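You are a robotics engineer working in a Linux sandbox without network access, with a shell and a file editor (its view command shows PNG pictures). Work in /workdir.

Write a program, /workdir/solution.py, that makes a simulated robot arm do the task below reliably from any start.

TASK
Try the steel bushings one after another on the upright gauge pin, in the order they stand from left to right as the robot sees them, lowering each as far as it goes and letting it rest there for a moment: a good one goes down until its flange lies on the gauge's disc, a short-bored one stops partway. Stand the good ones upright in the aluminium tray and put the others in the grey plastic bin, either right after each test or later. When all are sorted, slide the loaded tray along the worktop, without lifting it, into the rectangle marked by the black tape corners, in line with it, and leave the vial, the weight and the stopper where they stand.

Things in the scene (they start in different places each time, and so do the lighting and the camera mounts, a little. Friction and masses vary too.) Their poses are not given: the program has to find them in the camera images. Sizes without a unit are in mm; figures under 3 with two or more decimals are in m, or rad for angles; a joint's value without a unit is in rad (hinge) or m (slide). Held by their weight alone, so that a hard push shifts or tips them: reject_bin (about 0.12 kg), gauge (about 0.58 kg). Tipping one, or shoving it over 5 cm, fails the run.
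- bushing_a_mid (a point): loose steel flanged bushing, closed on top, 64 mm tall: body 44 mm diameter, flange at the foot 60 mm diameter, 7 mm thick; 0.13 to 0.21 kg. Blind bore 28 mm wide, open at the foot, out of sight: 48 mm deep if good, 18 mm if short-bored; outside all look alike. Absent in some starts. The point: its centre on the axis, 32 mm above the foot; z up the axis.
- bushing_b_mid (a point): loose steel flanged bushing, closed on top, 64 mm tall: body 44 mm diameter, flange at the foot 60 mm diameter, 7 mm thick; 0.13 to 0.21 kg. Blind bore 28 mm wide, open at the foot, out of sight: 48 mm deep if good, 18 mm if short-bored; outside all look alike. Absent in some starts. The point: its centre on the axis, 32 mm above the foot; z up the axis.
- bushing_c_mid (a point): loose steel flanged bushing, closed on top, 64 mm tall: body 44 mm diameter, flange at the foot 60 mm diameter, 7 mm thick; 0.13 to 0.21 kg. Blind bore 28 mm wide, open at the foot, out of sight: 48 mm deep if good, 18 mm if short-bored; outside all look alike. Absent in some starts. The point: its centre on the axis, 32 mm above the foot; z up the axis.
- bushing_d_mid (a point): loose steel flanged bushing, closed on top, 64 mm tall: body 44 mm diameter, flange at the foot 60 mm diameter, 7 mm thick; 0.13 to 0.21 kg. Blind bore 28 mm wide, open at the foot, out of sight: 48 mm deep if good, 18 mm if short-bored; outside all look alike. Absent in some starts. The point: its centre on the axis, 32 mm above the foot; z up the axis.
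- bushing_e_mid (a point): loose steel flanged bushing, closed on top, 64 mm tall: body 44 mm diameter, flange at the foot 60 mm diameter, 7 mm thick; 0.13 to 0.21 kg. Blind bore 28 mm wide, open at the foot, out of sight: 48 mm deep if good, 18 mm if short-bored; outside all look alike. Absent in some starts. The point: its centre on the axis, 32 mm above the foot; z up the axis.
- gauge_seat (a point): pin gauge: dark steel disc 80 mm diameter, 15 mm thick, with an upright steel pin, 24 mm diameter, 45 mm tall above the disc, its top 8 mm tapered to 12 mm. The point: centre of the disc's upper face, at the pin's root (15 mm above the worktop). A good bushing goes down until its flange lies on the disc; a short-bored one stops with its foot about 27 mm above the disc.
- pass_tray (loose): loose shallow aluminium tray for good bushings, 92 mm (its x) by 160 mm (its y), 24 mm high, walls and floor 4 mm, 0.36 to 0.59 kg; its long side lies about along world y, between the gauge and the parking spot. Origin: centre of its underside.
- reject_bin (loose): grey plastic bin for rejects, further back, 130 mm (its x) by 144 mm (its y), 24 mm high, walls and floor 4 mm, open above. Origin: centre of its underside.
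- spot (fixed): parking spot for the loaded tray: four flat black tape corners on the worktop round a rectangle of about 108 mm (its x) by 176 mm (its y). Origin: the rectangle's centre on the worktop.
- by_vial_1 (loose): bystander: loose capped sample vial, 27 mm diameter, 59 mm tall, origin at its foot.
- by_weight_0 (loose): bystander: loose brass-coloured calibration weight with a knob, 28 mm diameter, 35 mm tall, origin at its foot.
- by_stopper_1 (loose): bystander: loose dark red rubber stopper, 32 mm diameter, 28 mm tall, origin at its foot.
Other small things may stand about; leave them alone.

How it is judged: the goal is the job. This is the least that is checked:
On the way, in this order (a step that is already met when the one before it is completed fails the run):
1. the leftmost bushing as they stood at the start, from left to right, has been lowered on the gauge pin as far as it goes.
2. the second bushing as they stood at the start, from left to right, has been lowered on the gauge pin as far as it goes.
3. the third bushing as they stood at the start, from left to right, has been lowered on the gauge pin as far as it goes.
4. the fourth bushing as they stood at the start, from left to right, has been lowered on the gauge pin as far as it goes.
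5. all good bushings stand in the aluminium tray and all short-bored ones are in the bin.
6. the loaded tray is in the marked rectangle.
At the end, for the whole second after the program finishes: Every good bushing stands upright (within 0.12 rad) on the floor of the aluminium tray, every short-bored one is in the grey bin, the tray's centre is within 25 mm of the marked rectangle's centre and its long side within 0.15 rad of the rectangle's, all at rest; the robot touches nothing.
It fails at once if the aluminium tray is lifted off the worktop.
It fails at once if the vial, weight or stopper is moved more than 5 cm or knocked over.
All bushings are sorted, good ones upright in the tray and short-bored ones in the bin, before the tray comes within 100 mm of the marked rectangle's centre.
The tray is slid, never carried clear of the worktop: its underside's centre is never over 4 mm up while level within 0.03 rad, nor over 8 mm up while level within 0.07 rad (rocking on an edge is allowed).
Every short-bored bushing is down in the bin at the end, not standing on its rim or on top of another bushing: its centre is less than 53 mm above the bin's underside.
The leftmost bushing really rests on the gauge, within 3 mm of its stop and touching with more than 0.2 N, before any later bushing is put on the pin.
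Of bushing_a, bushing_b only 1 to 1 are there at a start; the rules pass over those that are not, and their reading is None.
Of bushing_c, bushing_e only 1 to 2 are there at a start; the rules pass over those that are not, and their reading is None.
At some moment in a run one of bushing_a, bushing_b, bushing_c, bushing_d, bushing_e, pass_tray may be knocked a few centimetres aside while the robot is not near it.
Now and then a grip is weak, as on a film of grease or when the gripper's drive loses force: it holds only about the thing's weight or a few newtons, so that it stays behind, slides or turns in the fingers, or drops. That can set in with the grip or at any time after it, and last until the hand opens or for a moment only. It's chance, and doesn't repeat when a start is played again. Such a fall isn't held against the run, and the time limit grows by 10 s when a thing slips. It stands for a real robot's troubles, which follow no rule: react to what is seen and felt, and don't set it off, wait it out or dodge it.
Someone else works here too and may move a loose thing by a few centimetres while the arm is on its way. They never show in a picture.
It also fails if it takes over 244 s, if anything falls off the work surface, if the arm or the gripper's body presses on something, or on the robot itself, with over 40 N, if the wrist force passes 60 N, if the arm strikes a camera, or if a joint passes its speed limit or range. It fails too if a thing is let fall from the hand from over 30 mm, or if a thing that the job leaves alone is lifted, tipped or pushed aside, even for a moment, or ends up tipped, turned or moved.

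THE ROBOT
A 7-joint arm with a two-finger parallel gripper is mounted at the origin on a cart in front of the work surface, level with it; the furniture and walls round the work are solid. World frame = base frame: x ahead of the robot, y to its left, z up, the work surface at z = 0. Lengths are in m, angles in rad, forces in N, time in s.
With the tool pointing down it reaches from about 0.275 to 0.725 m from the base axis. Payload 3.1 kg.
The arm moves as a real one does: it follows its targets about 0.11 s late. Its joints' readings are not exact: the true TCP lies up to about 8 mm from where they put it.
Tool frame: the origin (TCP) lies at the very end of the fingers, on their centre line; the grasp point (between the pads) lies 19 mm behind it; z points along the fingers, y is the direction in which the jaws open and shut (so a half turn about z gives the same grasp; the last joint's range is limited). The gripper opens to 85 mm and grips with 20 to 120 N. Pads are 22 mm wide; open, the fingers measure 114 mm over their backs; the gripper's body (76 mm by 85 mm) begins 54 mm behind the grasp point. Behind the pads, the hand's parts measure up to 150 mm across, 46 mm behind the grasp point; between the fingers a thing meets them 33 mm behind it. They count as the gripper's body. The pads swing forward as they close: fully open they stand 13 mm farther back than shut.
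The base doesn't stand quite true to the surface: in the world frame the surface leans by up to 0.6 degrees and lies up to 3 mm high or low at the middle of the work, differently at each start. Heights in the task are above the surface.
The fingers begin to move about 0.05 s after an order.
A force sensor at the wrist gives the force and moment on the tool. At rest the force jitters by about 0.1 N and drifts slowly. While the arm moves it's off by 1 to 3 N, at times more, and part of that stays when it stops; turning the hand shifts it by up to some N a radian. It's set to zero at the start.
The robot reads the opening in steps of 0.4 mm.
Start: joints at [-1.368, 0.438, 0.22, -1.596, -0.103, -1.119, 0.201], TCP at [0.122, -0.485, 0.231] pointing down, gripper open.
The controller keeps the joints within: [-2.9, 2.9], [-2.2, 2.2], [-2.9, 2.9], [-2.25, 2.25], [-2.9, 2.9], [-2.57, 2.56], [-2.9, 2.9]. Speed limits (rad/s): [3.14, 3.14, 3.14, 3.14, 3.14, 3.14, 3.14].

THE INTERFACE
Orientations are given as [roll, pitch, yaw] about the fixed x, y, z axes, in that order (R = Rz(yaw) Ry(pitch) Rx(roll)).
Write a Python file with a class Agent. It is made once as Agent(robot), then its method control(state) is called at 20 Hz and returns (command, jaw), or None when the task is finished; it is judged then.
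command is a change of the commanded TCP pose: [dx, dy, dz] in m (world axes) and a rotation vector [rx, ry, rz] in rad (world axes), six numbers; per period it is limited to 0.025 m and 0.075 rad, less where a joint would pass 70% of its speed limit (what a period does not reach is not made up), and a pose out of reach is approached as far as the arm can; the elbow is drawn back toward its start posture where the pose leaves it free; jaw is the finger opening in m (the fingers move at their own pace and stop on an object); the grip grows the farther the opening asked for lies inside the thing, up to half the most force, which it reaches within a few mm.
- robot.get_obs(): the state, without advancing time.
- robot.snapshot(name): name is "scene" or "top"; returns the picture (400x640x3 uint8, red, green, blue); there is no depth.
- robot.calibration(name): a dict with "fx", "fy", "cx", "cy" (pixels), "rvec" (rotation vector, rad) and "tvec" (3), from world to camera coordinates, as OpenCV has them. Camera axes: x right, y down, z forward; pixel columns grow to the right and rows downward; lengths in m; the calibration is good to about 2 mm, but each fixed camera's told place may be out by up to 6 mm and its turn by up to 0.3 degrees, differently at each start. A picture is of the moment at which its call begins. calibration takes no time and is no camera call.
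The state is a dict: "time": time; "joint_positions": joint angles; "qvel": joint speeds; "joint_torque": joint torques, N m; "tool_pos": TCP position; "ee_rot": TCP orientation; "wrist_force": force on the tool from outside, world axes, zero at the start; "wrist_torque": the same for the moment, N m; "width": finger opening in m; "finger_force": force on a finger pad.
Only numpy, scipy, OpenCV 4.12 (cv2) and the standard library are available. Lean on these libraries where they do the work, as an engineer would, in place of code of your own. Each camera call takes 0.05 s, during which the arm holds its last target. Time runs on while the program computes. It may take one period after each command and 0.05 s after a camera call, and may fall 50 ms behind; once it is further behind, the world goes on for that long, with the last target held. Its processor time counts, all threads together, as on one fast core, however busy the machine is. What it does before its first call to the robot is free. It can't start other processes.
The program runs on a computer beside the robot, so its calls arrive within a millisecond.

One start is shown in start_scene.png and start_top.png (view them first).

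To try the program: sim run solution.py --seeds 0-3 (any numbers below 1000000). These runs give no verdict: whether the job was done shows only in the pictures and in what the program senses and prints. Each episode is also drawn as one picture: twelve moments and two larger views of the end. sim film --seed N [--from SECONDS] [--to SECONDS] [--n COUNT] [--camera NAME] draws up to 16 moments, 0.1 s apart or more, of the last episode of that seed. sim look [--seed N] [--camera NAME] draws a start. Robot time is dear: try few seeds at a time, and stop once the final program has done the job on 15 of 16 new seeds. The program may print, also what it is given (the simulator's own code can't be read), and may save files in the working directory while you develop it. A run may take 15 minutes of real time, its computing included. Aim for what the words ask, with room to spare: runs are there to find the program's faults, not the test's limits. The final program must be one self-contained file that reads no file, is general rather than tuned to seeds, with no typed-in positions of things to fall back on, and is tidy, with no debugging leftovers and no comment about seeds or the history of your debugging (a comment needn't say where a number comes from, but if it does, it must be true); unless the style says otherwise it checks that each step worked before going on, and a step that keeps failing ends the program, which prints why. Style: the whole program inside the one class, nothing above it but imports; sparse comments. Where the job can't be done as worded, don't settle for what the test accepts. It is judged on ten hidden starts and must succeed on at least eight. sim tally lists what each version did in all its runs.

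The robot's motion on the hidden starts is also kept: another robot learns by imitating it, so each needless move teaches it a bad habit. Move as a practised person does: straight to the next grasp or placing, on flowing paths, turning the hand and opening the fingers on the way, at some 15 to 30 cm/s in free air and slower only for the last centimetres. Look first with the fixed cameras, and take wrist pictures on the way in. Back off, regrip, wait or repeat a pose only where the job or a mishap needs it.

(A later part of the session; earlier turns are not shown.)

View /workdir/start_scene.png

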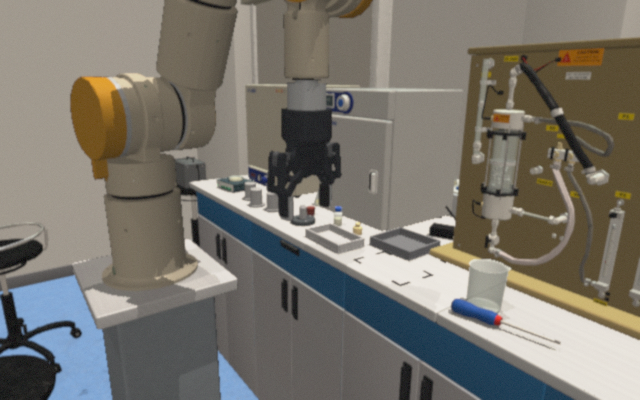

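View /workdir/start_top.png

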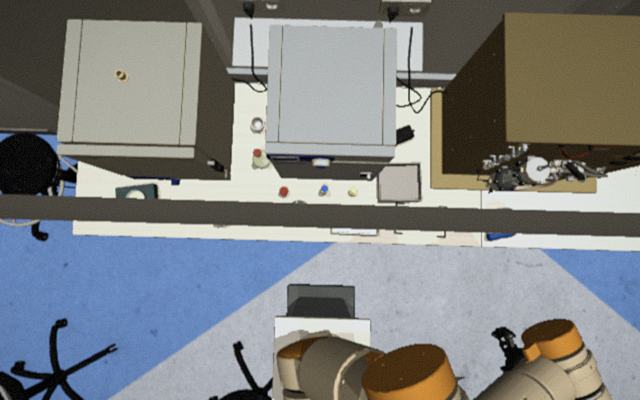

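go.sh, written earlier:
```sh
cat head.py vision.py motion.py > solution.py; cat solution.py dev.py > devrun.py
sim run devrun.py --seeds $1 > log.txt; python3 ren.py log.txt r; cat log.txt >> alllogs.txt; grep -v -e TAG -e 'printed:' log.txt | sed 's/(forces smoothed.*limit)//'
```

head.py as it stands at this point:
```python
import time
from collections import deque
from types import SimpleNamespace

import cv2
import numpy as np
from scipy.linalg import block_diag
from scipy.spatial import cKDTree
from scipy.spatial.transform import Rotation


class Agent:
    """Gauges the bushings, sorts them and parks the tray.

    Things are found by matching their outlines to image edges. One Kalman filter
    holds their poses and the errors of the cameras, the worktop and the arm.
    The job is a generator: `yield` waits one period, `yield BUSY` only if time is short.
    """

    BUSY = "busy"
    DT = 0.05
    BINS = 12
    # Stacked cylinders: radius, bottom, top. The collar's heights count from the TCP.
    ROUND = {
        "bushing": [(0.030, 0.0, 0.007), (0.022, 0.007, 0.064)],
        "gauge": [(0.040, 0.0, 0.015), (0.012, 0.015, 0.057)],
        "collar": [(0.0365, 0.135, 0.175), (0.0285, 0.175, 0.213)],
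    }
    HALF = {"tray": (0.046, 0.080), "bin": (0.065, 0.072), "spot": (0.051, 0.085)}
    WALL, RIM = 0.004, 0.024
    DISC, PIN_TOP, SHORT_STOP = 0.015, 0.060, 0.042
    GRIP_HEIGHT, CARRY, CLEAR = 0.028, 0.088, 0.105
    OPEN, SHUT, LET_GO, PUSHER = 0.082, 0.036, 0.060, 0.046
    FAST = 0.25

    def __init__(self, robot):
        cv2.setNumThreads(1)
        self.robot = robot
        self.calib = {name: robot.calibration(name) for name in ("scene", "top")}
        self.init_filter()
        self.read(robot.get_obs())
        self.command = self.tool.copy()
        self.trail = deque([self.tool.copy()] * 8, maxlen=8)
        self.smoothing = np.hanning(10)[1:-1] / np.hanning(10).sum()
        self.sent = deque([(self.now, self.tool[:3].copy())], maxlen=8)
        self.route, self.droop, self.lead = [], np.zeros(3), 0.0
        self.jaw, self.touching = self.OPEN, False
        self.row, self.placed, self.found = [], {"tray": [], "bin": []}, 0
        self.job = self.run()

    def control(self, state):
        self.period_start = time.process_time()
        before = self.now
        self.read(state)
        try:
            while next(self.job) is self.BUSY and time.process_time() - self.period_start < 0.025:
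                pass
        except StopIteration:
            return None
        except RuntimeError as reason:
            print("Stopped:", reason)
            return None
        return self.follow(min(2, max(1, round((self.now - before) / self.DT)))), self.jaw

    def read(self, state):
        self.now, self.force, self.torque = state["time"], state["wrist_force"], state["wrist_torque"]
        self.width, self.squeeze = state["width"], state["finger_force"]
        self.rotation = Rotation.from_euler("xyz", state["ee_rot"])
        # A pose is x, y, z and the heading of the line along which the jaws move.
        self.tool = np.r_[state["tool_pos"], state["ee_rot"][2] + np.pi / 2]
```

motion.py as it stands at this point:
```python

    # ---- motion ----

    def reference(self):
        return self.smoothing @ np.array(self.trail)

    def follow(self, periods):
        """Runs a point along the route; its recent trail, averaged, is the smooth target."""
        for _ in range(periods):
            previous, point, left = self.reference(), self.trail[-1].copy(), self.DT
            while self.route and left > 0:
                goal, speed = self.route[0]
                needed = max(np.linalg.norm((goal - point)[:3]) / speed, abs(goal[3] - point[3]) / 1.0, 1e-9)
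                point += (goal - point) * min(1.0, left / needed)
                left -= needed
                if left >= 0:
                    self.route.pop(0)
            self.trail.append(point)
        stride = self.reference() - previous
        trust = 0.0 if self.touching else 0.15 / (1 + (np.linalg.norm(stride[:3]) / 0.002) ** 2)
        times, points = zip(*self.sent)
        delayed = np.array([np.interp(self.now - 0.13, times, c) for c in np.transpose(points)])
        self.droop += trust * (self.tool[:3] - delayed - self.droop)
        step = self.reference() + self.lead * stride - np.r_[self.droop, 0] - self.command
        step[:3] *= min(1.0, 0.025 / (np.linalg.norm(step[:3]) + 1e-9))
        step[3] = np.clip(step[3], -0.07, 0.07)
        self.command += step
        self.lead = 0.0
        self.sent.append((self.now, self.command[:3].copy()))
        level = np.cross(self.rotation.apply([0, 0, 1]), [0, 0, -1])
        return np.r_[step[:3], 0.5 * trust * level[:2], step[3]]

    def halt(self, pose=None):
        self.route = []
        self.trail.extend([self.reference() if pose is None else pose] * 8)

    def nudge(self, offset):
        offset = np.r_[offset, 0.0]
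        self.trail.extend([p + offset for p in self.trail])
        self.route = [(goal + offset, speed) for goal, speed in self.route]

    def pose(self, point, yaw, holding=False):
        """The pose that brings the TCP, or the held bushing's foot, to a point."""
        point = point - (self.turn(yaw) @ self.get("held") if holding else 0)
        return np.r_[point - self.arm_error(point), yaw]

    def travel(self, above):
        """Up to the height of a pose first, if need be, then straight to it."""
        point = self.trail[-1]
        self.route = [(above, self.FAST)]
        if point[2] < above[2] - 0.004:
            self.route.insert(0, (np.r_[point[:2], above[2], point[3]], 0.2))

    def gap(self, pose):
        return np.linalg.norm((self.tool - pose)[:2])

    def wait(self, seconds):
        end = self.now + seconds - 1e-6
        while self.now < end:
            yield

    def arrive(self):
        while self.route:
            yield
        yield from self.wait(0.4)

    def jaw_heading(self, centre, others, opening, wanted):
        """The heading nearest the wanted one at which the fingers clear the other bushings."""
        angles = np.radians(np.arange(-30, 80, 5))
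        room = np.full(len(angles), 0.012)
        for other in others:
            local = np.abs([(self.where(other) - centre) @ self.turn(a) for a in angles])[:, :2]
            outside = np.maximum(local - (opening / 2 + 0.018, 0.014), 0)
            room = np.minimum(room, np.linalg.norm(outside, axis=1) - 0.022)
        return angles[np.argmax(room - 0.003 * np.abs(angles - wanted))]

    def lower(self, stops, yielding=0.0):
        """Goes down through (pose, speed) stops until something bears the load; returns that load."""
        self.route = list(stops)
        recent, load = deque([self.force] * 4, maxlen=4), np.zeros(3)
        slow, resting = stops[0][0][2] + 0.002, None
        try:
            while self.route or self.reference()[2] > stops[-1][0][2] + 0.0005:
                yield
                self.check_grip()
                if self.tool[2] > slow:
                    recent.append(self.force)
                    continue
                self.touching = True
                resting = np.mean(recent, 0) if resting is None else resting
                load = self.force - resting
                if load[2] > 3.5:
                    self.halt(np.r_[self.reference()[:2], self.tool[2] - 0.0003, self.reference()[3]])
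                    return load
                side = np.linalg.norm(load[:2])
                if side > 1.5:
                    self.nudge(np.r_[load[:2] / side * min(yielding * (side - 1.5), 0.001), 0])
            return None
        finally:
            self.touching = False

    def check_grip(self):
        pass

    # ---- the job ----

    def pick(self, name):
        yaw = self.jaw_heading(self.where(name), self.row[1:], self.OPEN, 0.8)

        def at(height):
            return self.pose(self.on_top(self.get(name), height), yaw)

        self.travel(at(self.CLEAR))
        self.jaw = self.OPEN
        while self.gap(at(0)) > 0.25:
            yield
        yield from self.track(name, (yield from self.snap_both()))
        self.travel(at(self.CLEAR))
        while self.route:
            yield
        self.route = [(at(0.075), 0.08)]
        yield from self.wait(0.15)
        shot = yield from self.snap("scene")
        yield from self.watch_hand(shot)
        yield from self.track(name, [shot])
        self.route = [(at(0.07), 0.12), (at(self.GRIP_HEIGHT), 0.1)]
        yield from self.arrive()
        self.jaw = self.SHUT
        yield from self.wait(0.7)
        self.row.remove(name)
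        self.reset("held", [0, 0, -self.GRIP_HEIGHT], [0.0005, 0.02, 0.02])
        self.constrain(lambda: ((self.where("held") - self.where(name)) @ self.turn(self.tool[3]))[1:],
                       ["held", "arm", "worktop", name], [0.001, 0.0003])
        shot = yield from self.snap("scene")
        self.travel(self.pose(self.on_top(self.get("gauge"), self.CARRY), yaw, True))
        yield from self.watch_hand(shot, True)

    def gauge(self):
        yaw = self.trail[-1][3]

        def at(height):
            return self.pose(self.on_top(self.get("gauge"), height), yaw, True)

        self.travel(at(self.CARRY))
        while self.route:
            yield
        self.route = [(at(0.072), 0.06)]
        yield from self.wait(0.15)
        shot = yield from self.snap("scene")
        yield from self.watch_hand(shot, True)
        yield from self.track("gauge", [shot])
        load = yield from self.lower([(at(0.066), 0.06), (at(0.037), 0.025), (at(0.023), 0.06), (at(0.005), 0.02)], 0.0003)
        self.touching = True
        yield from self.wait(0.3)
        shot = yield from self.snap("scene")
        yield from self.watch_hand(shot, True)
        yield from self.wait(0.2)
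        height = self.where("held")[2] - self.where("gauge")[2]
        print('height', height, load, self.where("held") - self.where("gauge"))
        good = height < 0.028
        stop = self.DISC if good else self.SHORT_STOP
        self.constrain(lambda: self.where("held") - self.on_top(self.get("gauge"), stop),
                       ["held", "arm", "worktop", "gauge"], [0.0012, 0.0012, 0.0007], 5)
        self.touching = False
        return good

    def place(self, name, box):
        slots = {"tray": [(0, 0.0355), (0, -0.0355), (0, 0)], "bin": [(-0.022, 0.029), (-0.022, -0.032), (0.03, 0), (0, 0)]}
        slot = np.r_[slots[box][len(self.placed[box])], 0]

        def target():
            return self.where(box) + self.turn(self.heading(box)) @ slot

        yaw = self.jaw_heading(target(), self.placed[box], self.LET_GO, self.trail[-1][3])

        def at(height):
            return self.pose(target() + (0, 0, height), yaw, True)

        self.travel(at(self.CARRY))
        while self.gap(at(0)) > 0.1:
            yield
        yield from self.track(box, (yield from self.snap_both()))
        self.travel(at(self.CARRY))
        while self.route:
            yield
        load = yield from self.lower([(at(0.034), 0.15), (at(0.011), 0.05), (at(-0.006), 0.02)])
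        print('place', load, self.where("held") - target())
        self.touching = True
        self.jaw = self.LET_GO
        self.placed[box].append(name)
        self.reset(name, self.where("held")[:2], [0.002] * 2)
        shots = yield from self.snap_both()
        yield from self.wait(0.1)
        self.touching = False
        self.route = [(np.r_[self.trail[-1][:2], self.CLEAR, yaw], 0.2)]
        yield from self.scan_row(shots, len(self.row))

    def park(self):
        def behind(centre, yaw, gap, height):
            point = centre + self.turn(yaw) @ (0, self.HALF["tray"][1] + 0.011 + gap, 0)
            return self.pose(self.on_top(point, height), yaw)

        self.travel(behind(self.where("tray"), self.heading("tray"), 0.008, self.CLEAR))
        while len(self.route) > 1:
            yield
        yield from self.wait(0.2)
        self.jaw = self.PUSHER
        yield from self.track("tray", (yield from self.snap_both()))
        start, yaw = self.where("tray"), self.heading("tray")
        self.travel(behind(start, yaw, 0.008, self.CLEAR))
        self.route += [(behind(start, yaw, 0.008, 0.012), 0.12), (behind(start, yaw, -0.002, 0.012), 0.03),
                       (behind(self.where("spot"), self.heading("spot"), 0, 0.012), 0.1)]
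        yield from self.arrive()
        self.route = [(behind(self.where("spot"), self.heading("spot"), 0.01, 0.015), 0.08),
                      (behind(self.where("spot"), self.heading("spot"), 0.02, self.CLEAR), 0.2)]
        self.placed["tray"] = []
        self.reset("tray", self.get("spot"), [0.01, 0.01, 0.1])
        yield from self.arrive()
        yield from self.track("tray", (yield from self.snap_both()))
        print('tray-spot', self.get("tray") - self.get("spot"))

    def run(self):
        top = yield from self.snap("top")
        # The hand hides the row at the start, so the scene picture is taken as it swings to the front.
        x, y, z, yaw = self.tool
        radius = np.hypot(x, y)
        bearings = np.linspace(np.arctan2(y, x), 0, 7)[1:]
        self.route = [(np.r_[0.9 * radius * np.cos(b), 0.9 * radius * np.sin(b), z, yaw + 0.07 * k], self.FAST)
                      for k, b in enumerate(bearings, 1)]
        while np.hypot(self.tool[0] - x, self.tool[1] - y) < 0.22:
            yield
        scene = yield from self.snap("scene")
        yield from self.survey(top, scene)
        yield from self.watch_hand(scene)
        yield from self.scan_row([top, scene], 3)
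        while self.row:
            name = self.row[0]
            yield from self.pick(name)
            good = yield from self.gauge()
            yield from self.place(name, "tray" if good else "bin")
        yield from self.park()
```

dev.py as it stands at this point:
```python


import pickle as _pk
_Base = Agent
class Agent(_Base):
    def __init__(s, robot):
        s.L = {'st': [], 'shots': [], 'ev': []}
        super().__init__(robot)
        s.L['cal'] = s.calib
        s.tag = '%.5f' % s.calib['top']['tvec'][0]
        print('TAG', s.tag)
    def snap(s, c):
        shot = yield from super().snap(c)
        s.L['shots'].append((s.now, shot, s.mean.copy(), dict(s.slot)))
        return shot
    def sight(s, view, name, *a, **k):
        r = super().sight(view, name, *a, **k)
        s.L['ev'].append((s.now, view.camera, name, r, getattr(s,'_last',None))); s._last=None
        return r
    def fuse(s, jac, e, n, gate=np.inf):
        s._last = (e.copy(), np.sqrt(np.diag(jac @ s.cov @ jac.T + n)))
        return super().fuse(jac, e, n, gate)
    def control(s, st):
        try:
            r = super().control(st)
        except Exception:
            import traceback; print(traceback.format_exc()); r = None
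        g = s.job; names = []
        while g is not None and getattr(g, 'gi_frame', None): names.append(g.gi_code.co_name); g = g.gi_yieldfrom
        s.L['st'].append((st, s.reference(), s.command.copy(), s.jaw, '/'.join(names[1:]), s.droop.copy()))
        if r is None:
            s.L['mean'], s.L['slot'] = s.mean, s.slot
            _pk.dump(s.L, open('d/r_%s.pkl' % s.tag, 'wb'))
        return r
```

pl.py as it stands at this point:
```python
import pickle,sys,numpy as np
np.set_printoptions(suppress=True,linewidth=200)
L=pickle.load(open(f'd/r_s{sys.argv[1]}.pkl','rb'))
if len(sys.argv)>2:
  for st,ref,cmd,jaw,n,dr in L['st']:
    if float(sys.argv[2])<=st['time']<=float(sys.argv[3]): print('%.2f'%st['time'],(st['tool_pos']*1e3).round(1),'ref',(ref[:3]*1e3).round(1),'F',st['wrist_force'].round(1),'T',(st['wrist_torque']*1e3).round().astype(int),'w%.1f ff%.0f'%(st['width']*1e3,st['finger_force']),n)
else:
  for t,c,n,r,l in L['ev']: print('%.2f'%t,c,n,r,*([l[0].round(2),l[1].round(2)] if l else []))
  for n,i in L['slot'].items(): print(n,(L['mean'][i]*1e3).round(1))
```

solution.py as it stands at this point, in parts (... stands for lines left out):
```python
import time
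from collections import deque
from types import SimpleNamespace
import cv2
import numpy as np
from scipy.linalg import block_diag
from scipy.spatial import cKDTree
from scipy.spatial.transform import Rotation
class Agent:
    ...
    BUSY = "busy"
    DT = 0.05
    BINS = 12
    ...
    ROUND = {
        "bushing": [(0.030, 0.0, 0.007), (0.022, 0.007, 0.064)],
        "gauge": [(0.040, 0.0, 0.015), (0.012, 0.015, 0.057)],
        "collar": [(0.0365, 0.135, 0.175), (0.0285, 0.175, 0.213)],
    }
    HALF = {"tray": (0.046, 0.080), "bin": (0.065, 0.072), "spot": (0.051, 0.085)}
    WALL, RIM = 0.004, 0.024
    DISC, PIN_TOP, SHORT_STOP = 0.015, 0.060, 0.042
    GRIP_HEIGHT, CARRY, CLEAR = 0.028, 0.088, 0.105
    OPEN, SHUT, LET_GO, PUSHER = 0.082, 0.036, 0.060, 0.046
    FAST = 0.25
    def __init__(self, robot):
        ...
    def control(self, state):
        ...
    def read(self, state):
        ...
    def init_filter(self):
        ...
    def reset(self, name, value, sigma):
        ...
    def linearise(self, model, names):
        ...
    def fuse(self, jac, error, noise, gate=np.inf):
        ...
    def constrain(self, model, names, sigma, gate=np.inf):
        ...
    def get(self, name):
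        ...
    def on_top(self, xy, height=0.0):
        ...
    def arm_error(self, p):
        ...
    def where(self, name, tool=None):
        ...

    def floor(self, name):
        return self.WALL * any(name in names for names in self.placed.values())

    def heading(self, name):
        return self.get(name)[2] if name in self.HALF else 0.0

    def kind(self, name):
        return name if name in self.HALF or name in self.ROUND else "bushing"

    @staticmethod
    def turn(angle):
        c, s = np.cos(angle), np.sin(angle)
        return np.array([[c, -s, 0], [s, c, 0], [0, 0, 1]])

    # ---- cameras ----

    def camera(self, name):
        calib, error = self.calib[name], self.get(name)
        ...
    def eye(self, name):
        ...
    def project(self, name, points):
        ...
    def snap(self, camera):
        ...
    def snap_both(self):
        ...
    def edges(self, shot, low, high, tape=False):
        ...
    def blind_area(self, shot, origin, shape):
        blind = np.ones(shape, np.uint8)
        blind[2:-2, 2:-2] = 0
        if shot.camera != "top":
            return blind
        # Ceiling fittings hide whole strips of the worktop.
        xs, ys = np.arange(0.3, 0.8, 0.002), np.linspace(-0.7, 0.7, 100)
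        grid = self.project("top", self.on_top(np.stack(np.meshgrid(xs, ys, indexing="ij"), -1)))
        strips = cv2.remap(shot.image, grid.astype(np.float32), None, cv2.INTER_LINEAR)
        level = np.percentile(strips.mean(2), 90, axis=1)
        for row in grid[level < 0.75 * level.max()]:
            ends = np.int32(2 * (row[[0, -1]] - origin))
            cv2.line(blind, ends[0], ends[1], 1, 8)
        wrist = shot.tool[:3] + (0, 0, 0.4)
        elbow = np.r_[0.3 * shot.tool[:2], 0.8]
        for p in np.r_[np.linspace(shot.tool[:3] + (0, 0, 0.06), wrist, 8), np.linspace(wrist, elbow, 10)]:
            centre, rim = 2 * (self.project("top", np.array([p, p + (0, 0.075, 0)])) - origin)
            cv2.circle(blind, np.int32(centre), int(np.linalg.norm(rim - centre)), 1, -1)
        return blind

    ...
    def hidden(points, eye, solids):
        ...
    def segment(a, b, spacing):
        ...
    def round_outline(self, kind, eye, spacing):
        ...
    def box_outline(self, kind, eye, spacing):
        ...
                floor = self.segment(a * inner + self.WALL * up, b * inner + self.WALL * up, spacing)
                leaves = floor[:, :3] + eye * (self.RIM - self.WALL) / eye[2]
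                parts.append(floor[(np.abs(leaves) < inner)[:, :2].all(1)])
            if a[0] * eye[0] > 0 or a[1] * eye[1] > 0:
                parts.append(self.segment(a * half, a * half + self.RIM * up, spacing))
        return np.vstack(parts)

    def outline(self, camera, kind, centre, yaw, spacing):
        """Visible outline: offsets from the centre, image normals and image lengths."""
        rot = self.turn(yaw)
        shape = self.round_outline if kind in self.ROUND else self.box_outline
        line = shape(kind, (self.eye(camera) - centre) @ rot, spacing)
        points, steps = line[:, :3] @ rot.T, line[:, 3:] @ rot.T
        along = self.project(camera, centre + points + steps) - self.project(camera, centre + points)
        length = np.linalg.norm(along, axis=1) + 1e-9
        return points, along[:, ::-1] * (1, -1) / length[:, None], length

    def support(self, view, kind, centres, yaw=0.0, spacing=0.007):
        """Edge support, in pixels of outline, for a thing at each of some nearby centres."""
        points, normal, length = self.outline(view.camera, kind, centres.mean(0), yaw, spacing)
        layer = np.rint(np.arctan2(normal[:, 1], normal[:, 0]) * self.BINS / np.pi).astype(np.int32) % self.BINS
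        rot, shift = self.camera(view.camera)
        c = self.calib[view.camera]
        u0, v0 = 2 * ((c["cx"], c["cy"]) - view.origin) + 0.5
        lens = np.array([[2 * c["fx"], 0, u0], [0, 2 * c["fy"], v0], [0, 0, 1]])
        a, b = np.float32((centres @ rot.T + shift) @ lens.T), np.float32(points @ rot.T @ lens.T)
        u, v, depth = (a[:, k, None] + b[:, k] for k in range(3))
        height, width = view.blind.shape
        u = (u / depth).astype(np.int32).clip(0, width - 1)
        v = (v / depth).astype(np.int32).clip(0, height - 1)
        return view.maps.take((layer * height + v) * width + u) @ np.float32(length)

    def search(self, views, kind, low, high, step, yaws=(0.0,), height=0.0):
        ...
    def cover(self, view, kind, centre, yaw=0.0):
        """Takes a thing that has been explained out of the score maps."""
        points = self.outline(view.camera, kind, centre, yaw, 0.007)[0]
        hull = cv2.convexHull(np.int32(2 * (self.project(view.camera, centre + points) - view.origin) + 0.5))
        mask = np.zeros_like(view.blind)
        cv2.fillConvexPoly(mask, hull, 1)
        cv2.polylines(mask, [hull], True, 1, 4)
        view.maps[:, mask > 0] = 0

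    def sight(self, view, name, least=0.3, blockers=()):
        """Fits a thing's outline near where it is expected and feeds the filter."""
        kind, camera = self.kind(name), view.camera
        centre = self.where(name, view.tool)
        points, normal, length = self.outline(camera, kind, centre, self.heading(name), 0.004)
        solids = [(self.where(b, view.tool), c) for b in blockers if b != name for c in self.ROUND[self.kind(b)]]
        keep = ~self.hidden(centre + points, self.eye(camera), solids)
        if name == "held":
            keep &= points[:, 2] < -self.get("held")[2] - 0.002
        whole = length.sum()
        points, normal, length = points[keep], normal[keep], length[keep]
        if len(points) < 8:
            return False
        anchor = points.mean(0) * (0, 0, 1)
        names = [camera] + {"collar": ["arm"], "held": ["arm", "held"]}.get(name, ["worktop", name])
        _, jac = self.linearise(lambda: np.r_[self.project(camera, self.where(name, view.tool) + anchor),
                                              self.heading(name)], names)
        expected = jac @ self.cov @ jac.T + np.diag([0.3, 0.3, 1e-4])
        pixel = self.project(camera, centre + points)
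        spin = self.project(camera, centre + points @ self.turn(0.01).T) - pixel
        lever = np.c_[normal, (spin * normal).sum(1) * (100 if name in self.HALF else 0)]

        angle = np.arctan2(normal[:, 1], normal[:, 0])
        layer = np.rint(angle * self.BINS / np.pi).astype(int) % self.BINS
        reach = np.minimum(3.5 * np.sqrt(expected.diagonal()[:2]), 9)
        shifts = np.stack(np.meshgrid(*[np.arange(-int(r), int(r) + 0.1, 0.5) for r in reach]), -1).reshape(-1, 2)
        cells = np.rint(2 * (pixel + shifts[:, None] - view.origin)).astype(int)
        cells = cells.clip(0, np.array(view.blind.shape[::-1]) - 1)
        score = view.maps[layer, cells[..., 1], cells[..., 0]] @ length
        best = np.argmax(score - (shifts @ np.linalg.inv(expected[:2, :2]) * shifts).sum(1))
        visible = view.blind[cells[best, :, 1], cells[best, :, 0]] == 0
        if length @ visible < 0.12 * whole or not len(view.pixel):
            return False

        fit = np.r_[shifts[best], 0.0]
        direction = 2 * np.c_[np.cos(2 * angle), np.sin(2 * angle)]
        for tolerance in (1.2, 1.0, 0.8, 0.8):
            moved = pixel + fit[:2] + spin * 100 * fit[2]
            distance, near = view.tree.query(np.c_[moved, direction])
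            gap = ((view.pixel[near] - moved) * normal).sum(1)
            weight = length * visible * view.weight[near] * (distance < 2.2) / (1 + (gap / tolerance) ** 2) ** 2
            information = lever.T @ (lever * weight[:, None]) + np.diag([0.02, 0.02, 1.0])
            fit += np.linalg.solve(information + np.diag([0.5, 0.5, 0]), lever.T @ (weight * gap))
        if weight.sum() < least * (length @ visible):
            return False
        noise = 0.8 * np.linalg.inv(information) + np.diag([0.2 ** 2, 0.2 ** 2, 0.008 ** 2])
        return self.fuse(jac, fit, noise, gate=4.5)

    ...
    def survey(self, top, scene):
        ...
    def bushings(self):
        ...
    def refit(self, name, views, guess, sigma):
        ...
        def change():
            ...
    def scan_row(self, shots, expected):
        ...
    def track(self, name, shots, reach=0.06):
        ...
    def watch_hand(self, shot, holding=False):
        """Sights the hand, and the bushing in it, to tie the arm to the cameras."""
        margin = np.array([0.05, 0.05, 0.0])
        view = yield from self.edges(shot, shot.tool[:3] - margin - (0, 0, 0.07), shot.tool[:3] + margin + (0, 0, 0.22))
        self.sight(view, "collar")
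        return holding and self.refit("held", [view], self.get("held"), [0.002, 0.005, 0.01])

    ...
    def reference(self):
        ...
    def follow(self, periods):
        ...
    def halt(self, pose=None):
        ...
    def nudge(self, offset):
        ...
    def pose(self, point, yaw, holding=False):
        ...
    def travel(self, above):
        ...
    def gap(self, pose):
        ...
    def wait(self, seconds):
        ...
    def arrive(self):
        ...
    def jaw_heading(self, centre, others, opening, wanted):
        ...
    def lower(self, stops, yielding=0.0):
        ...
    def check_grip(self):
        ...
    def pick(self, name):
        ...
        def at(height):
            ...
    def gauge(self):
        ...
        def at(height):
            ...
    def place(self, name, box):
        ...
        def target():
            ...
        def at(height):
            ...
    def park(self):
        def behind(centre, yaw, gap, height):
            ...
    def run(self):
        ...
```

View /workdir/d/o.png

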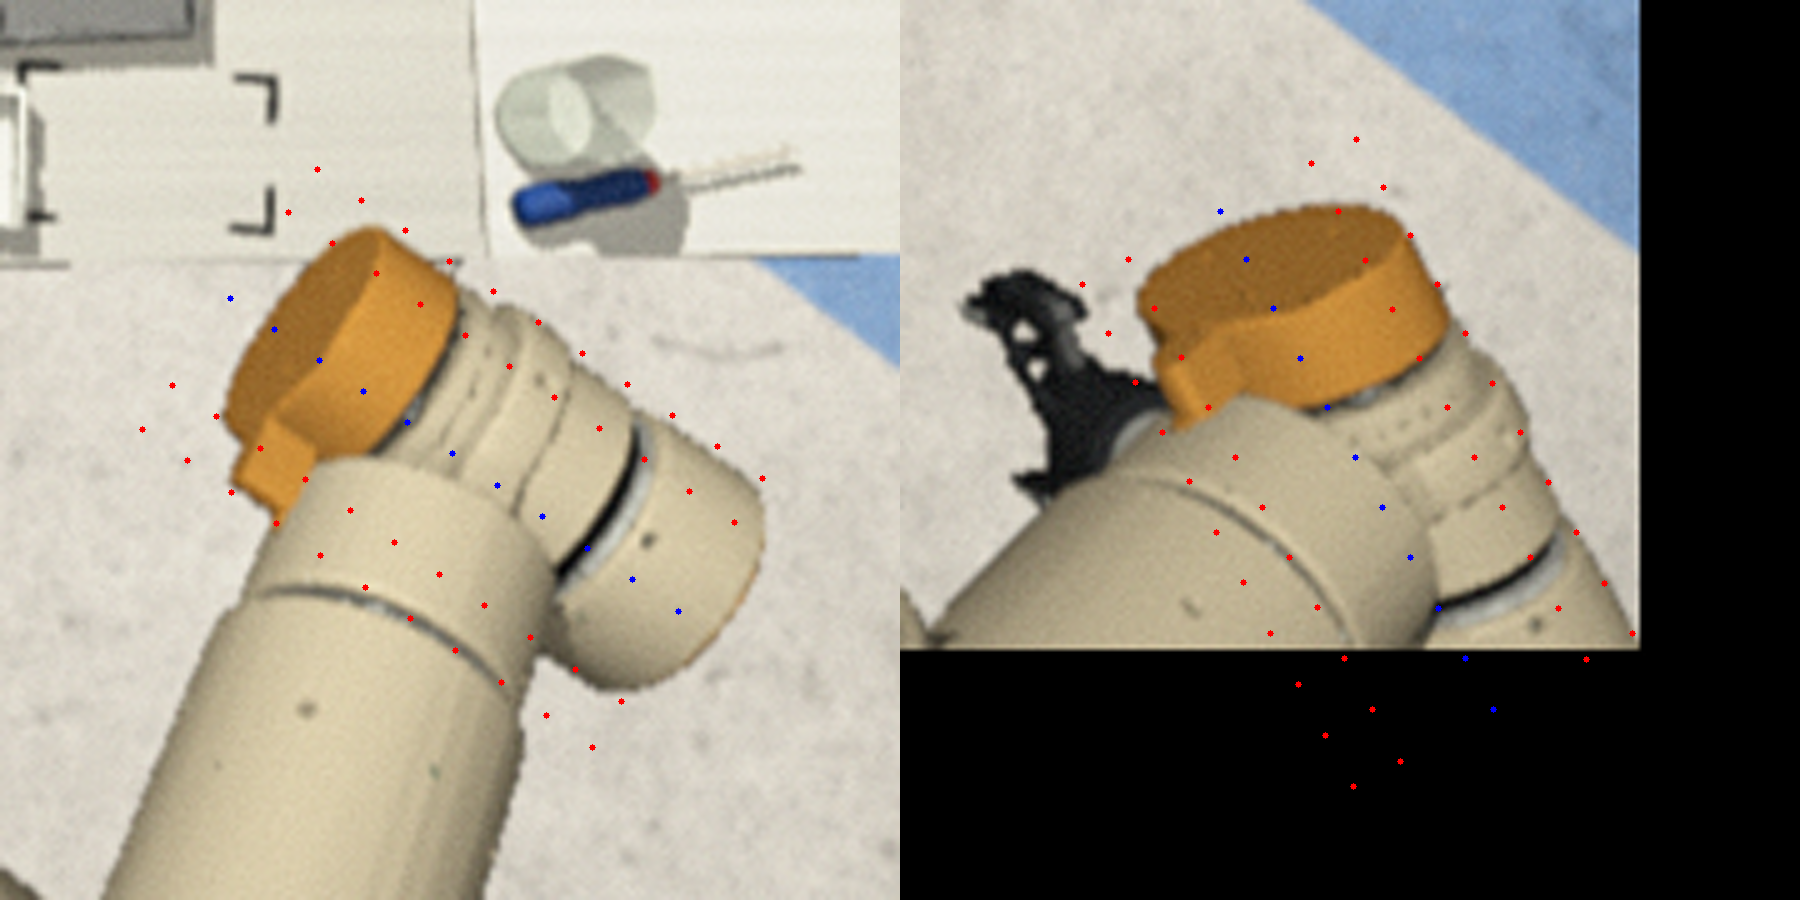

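```bash
cd /workdir; python3 - <<'E'
import pickle,cv2,numpy as np
D=pickle.load(open('d/p1_s11.pkl','rb'))
def crop(im,x0,y0,w,h,s):
    a=cv2.resize(im[y0:y0+h,x0:x0+w],None,fx=s,fy=s,interpolation=cv2.INTER_CUBIC)
    for x in range(x0,x0+w,20): cv2.putText(a,str(x),((x-x0)*s,12),0,.45,(255,0,0)); cv2.line(a,((x-x0)*s+2,0),((x-x0)*s+2,h*s),(255,0,0),1)
    for y in range(y0,y0+h,20): cv2.putText(a,str(y),(0,(y-y0)*s),0,.45,(255,0,0)); cv2.line(a,(0,(y-y0)*s+2),(w*s,(y-y0)*s+2),(255,0,0),1)
    return a
cv2.imwrite('d/o.png',np.hstack([crop(D['ims'][2][2],420,0,220,320,3),crop(D['ims'][0][2],400,60,240,192,5)])[...,::-1])
E
```

View /workdir/d/o.png

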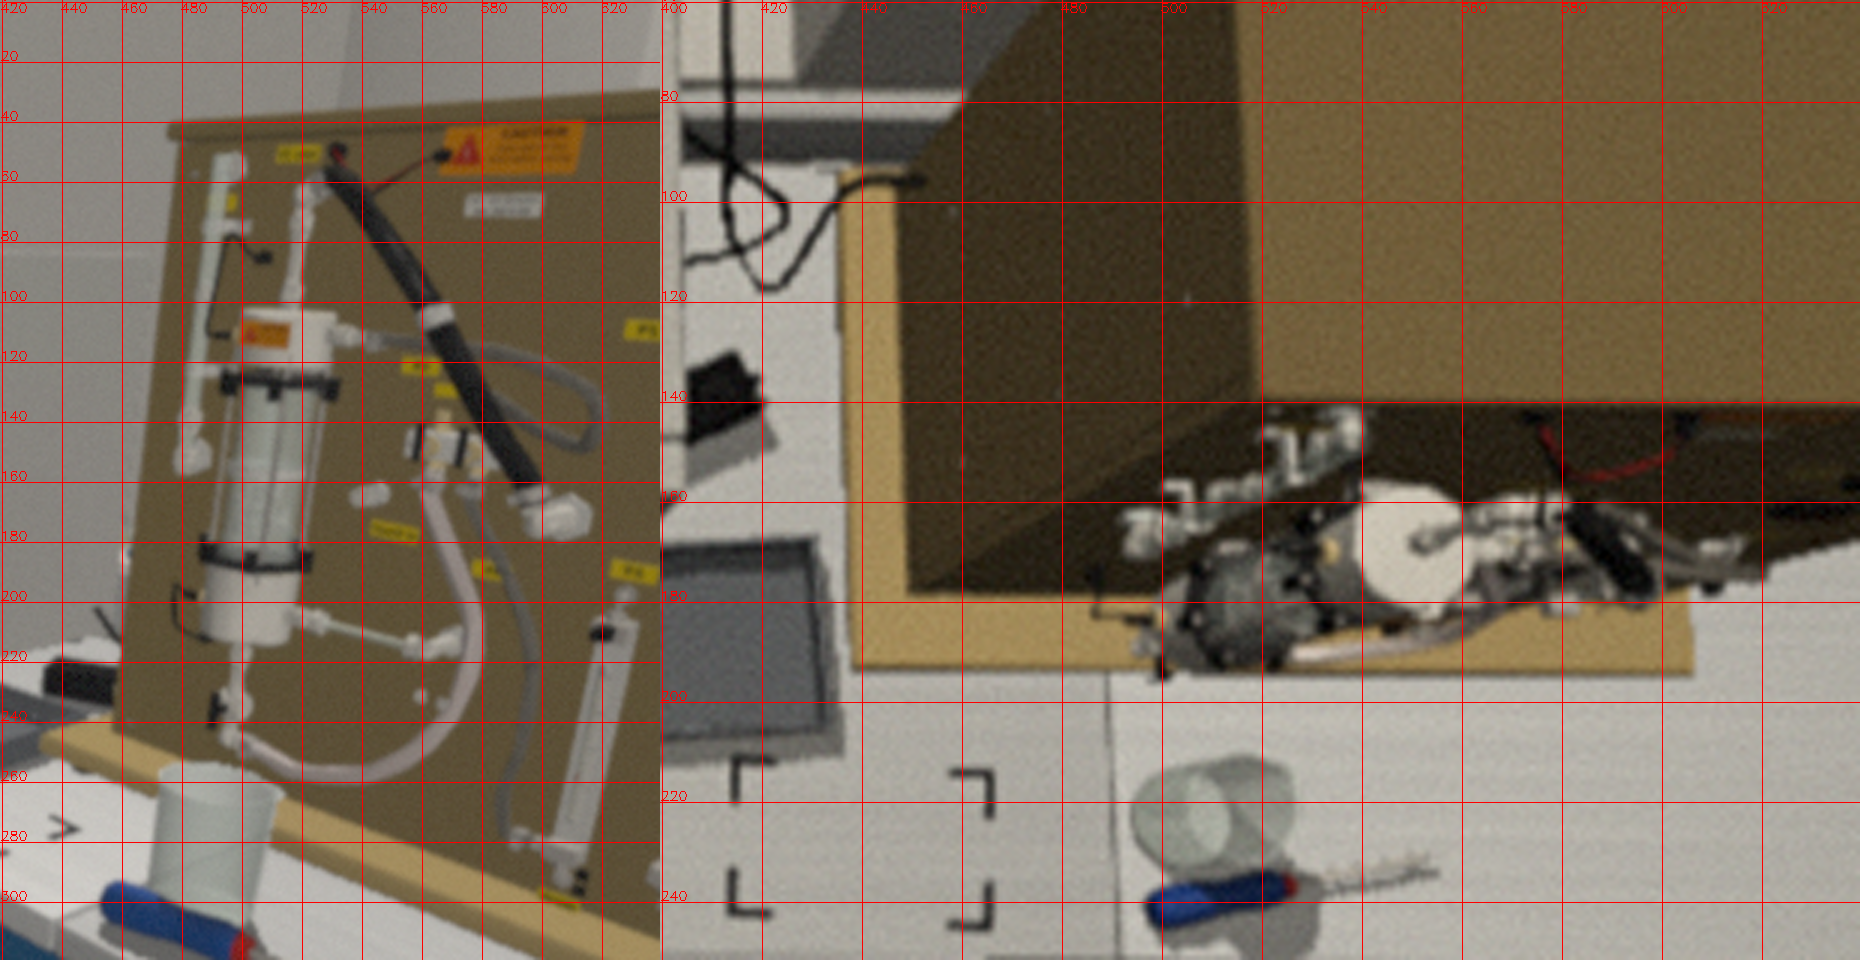

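```bash
cd /workdir; python3 - <<'E'
import pickle,cv2,numpy as np
D=pickle.load(open('d/p1_s11.pkl','rb'))
def Pm(c): return np.array([[c['fx'],0,c['cx']],[0,c['fy'],c['cy']],[0,0,1]])@np.c_[cv2.Rodrigues(c['rvec'])[0],c['tvec']]
for n,a,b in [('panel bottom',(457,243),(449,178)),('panel top',(475,40),(519,140)),('tube top',(494,52),(537,147)),('tube bot',(482,153),(496,167)),('cyl top',(515,104),(551,169))]:
    X=cv2.triangulatePoints(Pm(D['cal']['scene']),Pm(D['cal']['top']),np.array(a,float),np.array(b,float)); print(n,(X[:3]/X[3]).T.round(3))
E
```

```text
panel bottom [[ 0.636 -0.386  0.032]]
panel top [[ 0.626 -0.377  0.513]]
tube top [[ 0.619 -0.432  0.486]]
tube bot [[ 0.621 -0.435  0.27 ]]
cyl top [[ 0.591 -0.516  0.385]]
```

```bash
cd /workdir; python3 - <<'E'
def sub(f,*pairs):
    s=open(f).read()
    for a,b in pairs:
        assert a in s,(f,a)
        s=s.replace(a,b)
    open(f,'w').write(s)
open('ed.py','w').write('''def sub(f,*pairs):
    s=open(f).read()
    for a,b in pairs:
        assert a in s,(f,a)
        s=s.replace(a,b)
    open(f,'w').write(s)
''')
sub('head.py',('''        # A pose is x, y, z and the heading of the line along which the jaws move.
        self.tool = np.r_[state["tool_pos"], state["ee_rot"][2] + np.pi / 2]
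''','''        # A pose is x, y, z, the heading of the jaws' line of travel and the lean about that line.
        jaws, back = self.rotation.apply([[0, -1, 0], [0, 0, -1]])
        yaw = (np.arctan2(jaws[1], jaws[0]) + np.pi / 2) % (2 * np.pi) - np.pi / 2
        self.tool = np.r_[state["tool_pos"], yaw, np.arcsin(back @ self.turn(yaw)[:, 1])]
'''),("    FAST = 0.25\n",'''    FAST = 0.25
    # Leaning the hand keeps the bulky wrist out of the furniture round the bin.
    LEAN = 0.44
    # Places in a container's frame, and the jaw heading wanted there.
    SLOTS = {
        "tray": [(0.0, 0.0355, None), (0.0, -0.0355, None)],
        "bin": [(-0.027, -0.0335, 1.9), (-0.027, 0.0335, 2.4), (0.027, 0.0, 1.85)],
    }
'''),("0.028, 0.088, 0.105","0.030, 0.088, 0.105"),("0.082, 0.036, 0.060","0.082, 0.036, 0.055"))
sub('vision.py',('''    def kind(self''','''    def attitude(self, name, tool):
        return self.turn(tool[3], tool[4]) if name == "collar" else self.turn(self.heading(name))

    def kind(self'''),
('''    def turn(angle):
        c, s = np.cos(angle), np.sin(angle)
        return np.array([[c, -s, 0], [s, c, 0], [0, 0, 1]])''','''    def turn(yaw, lean=0.0):
        c, s, cl, sl = np.cos(yaw), np.sin(yaw), np.cos(lean), np.sin(lean)
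        return np.array([[c, -s * cl, -s * sl], [s, c * cl, c * sl], [0, -sl, cl]])'''),
('''        wrist = shot.tool[:3] + (0, 0, 0.4)
        elbow = np.r_[0.3 * shot.tool[:2], 0.8]
        for p in np.r_[np.linspace(shot.tool[:3] + (0, 0, 0.06), wrist, 8), np.linspace(wrist, elbow, 10)]:
''','''        hand, wrist = shot.tool[:3] + np.outer([0.06, 0.36], self.turn(*shot.tool[3:])[:, 2])
        left = self.turn(np.arctan2(wrist[1], wrist[0]))[:, 1]
        arm = [hand, wrist, wrist + 0.12 * left, wrist + 0.07 * left, np.r_[0.35 * wrist[:2], 0.75]]
        for p in np.linspace(arm[:-1], arm[1:], 8).reshape(-1, 3):
'''),("p + (0, 0.075, 0)","p + (0, 0.07, 0)"),
('''centre, yaw, spacing):
        """Visible outline: offsets from the centre, image normals and image lengths."""
        rot = self.turn(yaw)
''','''centre, rot, spacing):
        """Visible outline: offsets from the centre, image normals and image lengths."""
'''),("centres.mean(0), yaw, spacing","centres.mean(0), self.turn(yaw), spacing"),("centre, yaw, 0.007","centre, self.turn(yaw), 0.007"),
("centre, self.heading(name), 0.004","centre, self.attitude(name, view.tool), 0.004"),
("anchor = points.mean(0) * (0, 0, 1)","anchor = points.mean(0) * (name not in self.HALF)"),
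('''        margin = np.array([0.05, 0.05, 0.0])
        view = yield from self.edges(shot, shot.tool[:3] - margin - (0, 0, 0.07), shot.tool[:3] + margin + (0, 0, 0.22))
''','''        ends = shot.tool[:3] + np.array([(0, 0, -0.03), 0.2 * self.turn(*shot.tool[3:])[:, 2]])
        view = yield from self.edges(shot, ends.min(0) - 0.04, ends.max(0) + 0.04)
'''))
sub('motion.py',("abs(goal[3] - point[3]) / 1.0","np.linalg.norm((goal - point)[3:]) / 1.1"),
("np.linalg.norm(stride[:3]) / 0.002","np.linalg.norm(stride * (1, 1, 1, 0.3, 0.3)) / 0.002"),
("np.r_[self.droop, 0]","np.r_[self.droop, 0, 0]"),
('''        step[3] = np.clip(step[3], -0.07, 0.07)
        self.command += step
''','''        step[3:] *= min(1.0, 0.072 / (np.linalg.norm(step[3:]) + 1e-9))
        before = self.orientation(self.command)
        self.command += step
'''),
('''        level = np.cross(self.rotation.apply([0, 0, 1]), [0, 0, -1])
        return np.r_[step[:3], 0.5 * trust * level[:2], step[3]]
''','''        trim = 0.7 * trust * (before * self.rotation.inv()).as_rotvec()
        return np.r_[step[:3], (self.orientation(self.command) * before.inv()).as_rotvec() + trim]

    def orientation(self, pose):
        return Rotation.from_matrix(self.turn(*pose[3:]) @ [[0, -1, 0], [-1, 0, 0], [0, 0, -1]])
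'''),("np.r_[offset, 0.0]","np.r_[offset, 0.0, 0.0]"),
("def pose(self, point, yaw, holding=False):","def pose(self, point, yaw, holding=False, lean=LEAN):"),("arm_error(point), yaw]","arm_error(point), yaw, lean]"),
("above[2], point[3]]","above[2], point[3:]]"),("self.reference()[3]])","self.reference()[3:]])"),
("self.on_top(self.get(name), height), yaw)","self.on_top(self.get(name), height) - self.turn(yaw)[:, 1] * 0.019 * np.sin(self.LEAN), yaw)"),
('''        slots = {"tray": [(0, 0.0355), (0, -0.0355), (0, 0)], "bin": [(-0.022, 0.029), (-0.022, -0.032), (0.03, 0), (0, 0)]}
        slot = np.r_[slots[box][len(self.placed[box])], 0]
''','''        *slot, yaw = self.SLOTS[box][len(self.placed[box])]
        slot = np.r_[slot, 0]
'''),("def target():","def target(f=1):"),("(box)) @ slot","(box)) @ slot * f"),
("yaw = self.jaw_heading(target(),","yaw = yaw or self.jaw_heading(target(),"),
("self.pose(target() + (0, 0, height)","self.pose(target(0.87 if height > 0.02 else 1) + (0, 0, height)"),
("[(at(0.034), 0.15), (at(0.011), 0.05), (at(-0.006), 0.02)]","[(at(0.034), 0.15), (at(0.021), 0.05), (at(0.012), 0.05), (at(-0.006), 0.02)]"),
("self.CLEAR, yaw], 0.2)","self.CLEAR, yaw, self.LEAN], 0.2)"),
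("return self.pose(self.on_top(point, height), yaw)","return self.pose(self.on_top(point, height), yaw + flip, lean=0.0)"),
("    def park(self):\n","    def park(self):\n        flip = np.pi * (self.tool[3] > np.pi / 2)\n\n"),
("x, y, z, yaw = self.tool","x, y, z, yaw, _ = self.tool"),("yaw + 0.07 * k]","yaw + 0.07 * k, self.LEAN * k / 10]"))
sub('dev.py',('''        if r is None:
            s.L['mean'], s.L['slot'] = s.mean, s.slot
            _pk.dump(s.L, open('d/r_%s.pkl' % s.tag, 'wb'))
''','''        s.L['mean'], s.L['slot'] = s.mean, s.slot
        _pk.dump(s.L, s.fh); s.fh.flush()
        s.L = {'st': [], 'shots': [], 'ev': []}
'''),("        print('TAG'","        s.fh = open('d/r_%s.pkl' % s.tag, 'wb')\n        print('TAG'"))
sub('pl.py',("L=pickle.load(open(f'd/r_s{sys.argv[1]}.pkl','rb'))","from ld import load\nL=load(sys.argv[1])"))
open('ld.py','w').write('''import pickle
def load(s):
    f=open(f'd/r_s{s}.pkl','rb'); L=pickle.load(f)
    try:
        while 1:
            for k,v in pickle.load(f).items():
                if isinstance(v,list): L[k]+=v
                else: L[k]=v
    except (EOFError,pickle.UnpicklingError): return L
''')
E
bash go.sh 2; python3 pl.py 2
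```

```text
seed 2: stopped at 45.16 s: the force at the wrist passed 60 N (45.16 s)
  peaks : {'wrist_N': 60.64, 'joint_speed': 0.7}; upsets: ['gauge was moved 19 mm at 7.8 s']
    gauge has moved by [18. -6.] mm
    height 0.04149998221798585 [-1.44707844  3.10355973  7.14839835] [ 0.00186408 -0.00240393  0.04149998]
    bin has moved by [ 7.  0. 24.] mm
    place [-3.70467123  0.65352898  8.75499506] [-0.00162555  0.01601294  0.00245223]
    height 0.042048566026154977 [-1.97605786  0.37862172 15.39500387] [ 0.00087437 -0.00202144  0.04204857]
    bin has moved by [ -0.   8. -53.] mm
    place [-8.91551617  0.47047403 32.11611774] [-0.0059573   0.01515693  0.02289229]
    height 0.015493666775094884 [-3.13449505  0.86152845 14.71392657] [ 0.00011492 -0.00306018  0.01549367]
    place [-2.84281053  1.09108845 12.18585842] [-0.00010677 -0.00066623  0.00427114]
    height 0.04238445259142298 [-4.3720689   0.75284691 13.93931958] [ 0.00136694 -0.00106758  0.04238445]
seed 2 drawn, picture: /workdir/pics/film_30_2.png
1 run
1.65 scene bin True [0.09 0.31 0.02] [14.69  5.24  0.1 ]
1.75 scene tray True [ 0.27 -0.19 -0.  ] [14.06  4.9   0.1 ]
1.80 scene gauge True [-0.52 -0.02  0.  ] [12.4   3.71  0.89]
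1.90 scene spot True [1.34 0.19 0.01] [16.7   6.61  0.1 ]
1.90 top gauge True [ 2.85 -1.55  0.  ] [4.26 3.02 0.89]
1.90 top spot True [-3.22 -2.05  0.01] [1.7  1.34 0.02]
1.90 top bin True [2.34 1.73 0.04] [0.77 0.73 0.02]
1.95 top tray True [-0.48  1.48  0.02] [0.68 0.53 0.02]
1.95 scene collar True [-0.2   2.11  0.  ] [2.71 2.54 0.89]
2.10 top bushing 4 True [-0.16  0.13  0.  ] [2.65 2.61 0.89]
2.10 scene bushing 4 True [0.08 0.35 0.  ] [0.47 0.37 0.89]
2.10 top bushing 3 True [-0.34 -0.64  0.  ] [2.6  2.57 0.89]
2.10 scene bushing 3 True [-0.45  0.4   0.  ] [0.45 0.36 0.89]
2.15 top bushing 2 True [ 0.33 -0.08  0.  ] [2.57 2.54 0.89]
2.15 scene bushing 2 True [-0.07 -0.08  0.  ] [0.44 0.34 0.89]
2.15 top bushing 1 True [0.25 0.27 0.  ] [2.55 2.52 0.89]
2.15 scene bushing 1 True [ 0.17 -0.34  0.  ] [0.44 0.33 0.89]
3.80 top bushing 1 True [-0.17  0.04  0.  ] [2.55 2.51 0.89]
3.80 scene bushing 1 True [ 0.2  -0.21  0.  ] [0.46 0.32 0.89]
4.60 scene collar True [-1.33 -0.04  0.  ] [1.34 1.27 0.89]
4.60 scene bushing 1 True [ 0.09 -0.3   0.  ] [2.19 0.59 0.89]
6.35 scene collar True [0.02 0.07 0.  ] [0.37 0.4  0.89]
6.35 scene held True [ 0.79 -0.41  0.  ] [1.35 2.6  0.89]
8.45 scene collar True [-0.14 -0.05  0.  ] [0.63 0.39 0.89]
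8.45 scene held True [ 0.2  -0.22  0.  ] [1.58 3.07 0.89]
8.45 scene gauge True [-0.01  0.04  0.  ] [2.53 0.78 0.89]
10.35 scene collar True [-0.15  0.    0.  ] [0.34 0.3  0.89]
10.35 scene held True [ 0.03 -0.81  0.  ] [1.57 3.03 0.89]
12.45 top bin True [ 1.15 -1.    0.03] [2.42 2.39 0.06]
12.45 scene bin False [-2.31 -0.08 -0.03] [0.5  0.31 0.02]
14.35 top bushing 4 True [-0.54  0.15  0.  ] [2.46 2.46 0.89]
14.35 scene bushing 4 True [0.11 0.29 0.  ] [0.38 0.3  0.89]
14.35 top bushing 3 True [ 0.19 -0.55  0.  ] [2.47 2.47 0.89]
14.35 scene bushing 3 True [-0.31  0.45  0.  ] [0.38 0.3  0.89]
14.35 top bushing 2 True [-0.37 -0.11  0.  ] [2.47 2.47 0.89]
14.35 scene bushing 2 True [0.19 0.09 0.  ] [0.38 0.3  0.89]
16.65 top bushing 2 True [-0.17 -0.07  0.  ] [2.47 2.47 0.89]
16.65 scene bushing 2 True [0.12 0.11 0.  ] [0.37 0.3  0.89]
17.50 scene collar True [0.15 0.13 0.  ] [0.31 0.33 0.89]
17.50 scene bushing 2 True [ 0.07 -0.07  0.  ] [2.26 0.62 0.89]
19.25 scene collar True [-0.04  0.03  0.  ] [0.3  0.31 0.89]
19.25 scene held True [0.7  0.43 0.  ] [1.38 2.69 0.89]
21.05 scene collar True [-0.08 -0.04  0.  ] [0.3  0.3  0.89]
21.05 scene held True [-0.62 -0.83  0.  ] [1.57 3.05 0.89]
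21.05 scene gauge True [-0.05  0.17  0.  ] [2.52 0.76 0.89]
22.80 scene collar True [-0.1   0.11  0.  ] [0.28 0.27 0.89]
22.80 scene held True [ 0.21 -0.3   0.  ] [1.57 3.03 0.89]
24.85 top bin True [-1.55 -1.55 -0.  ] [2.4  2.38 0.06]
24.85 scene bin True [-0.43  0.83  0.04] [0.51 0.31 0.02]
26.00 top bushing 4 True [-0.41  0.43  0.  ] [2.45 2.44 0.89]
26.00 scene bushing 4 True [0.18 0.19 0.  ] [0.37 0.29 0.89]
26.00 top bushing 3 True [ 0.23 -0.22  0.  ] [2.45 2.45 0.89]
26.00 scene bushing 3 True [-0.02  0.41  0.  ] [0.37 0.31 0.89]
27.65 top bushing 3 True [-0.03 -0.04  0.  ] [2.45 2.45 0.89]
27.65 scene bushing 3 True [-0.04  0.43  0.  ] [0.36 0.31 0.89]
28.45 scene collar True [0.04 0.15 0.  ] [0.29 0.31 0.89]
28.45 scene bushing 3 True [-0.03  0.25  0.  ] [2.33 0.65 0.89]
30.20 scene collar True [0.06 0.   0.  ] [0.28 0.3  0.89]
30.20 scene held True [0.1  0.16 0.  ] [1.42 2.77 0.89]
31.65 scene collar True [ 0.04 -0.11  0.  ] [0.28 0.29 0.89]
31.65 scene held True [ 0.13 -0.74  0.  ] [1.57 3.05 0.89]
31.65 scene gauge True [-0.45 -0.02  0.  ] [2.52 0.76 0.89]
34.20 scene collar True [-0.1   0.06  0.  ] [0.28 0.26 0.89]
34.20 scene held True [0.34 0.04 0.  ] [1.56 2.99 0.89]
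35.55 top tray True [ 1.04  1.39 -0.01] [2.4  2.4  0.06]
35.55 scene tray True [ 0.87 -0.45 -0.01] [0.43 0.27 0.02]
37.40 top bushing 4 True [0.23 0.1  0.  ] [2.44 2.44 0.89]
37.40 scene bushing 4 True [0.08 0.12 0.  ] [0.37 0.29 0.89]
38.25 top bushing 4 True [-0.13  0.03  0.  ] [2.44 2.44 0.89]
38.25 scene bushing 4 True [0.14 0.18 0.  ] [0.37 0.29 0.89]
39.05 scene collar True [-0.07  0.08  0.  ] [0.28 0.29 0.89]
39.05 scene bushing 4 True [0.05 0.1  0.  ] [2.4  0.69 0.89]
40.80 scene collar True [ 0.08 -0.03  0.  ] [0.28 0.26 0.89]
40.80 scene held True [-0.17 -0.27  0.  ] [1.48 2.88 0.89]
41.90 scene collar True [ 0.04 -0.07  0.  ] [0.27 0.29 0.89]
41.90 scene held True [-0.06 -0.76  0.  ] [1.57 3.05 0.89]
41.90 scene gauge True [0.25 0.02 0.  ] [2.52 0.76 0.89]
43.65 scene collar True [-0.03  0.11  0.  ] [0.27 0.26 0.89]
43.65 scene held True [-0.02 -0.14  0.  ] [1.56 3.02 0.89]
scene [ 1.7 -2.5 -2.1 -1.3  1.8  3.1]
top [ 1.3  0.2  1.9 -0.8 -1.7 -1.5]
worktop [0.3 3.5 8. ]
arm [ 1.   5.6 -1.6 -0.1  3.   2.9  2.1 -0.6  0.5]
held [  0.3   8.9 -29.2]
before [  0.3   8.9 -29.2]
bin [ 613.4 -243.7    8.6]
tray [ 477.3 -108.2  -78.3]
gauge [524.9  80.9]
spot [ 484.7 -340.7    7.7]
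bushing 1 [ 587.  -270.9]
bushing 2 [ 579.8 -195.6]
bushing 3 [480.  -73.5]
bushing 4 [499.7 188.7]
```

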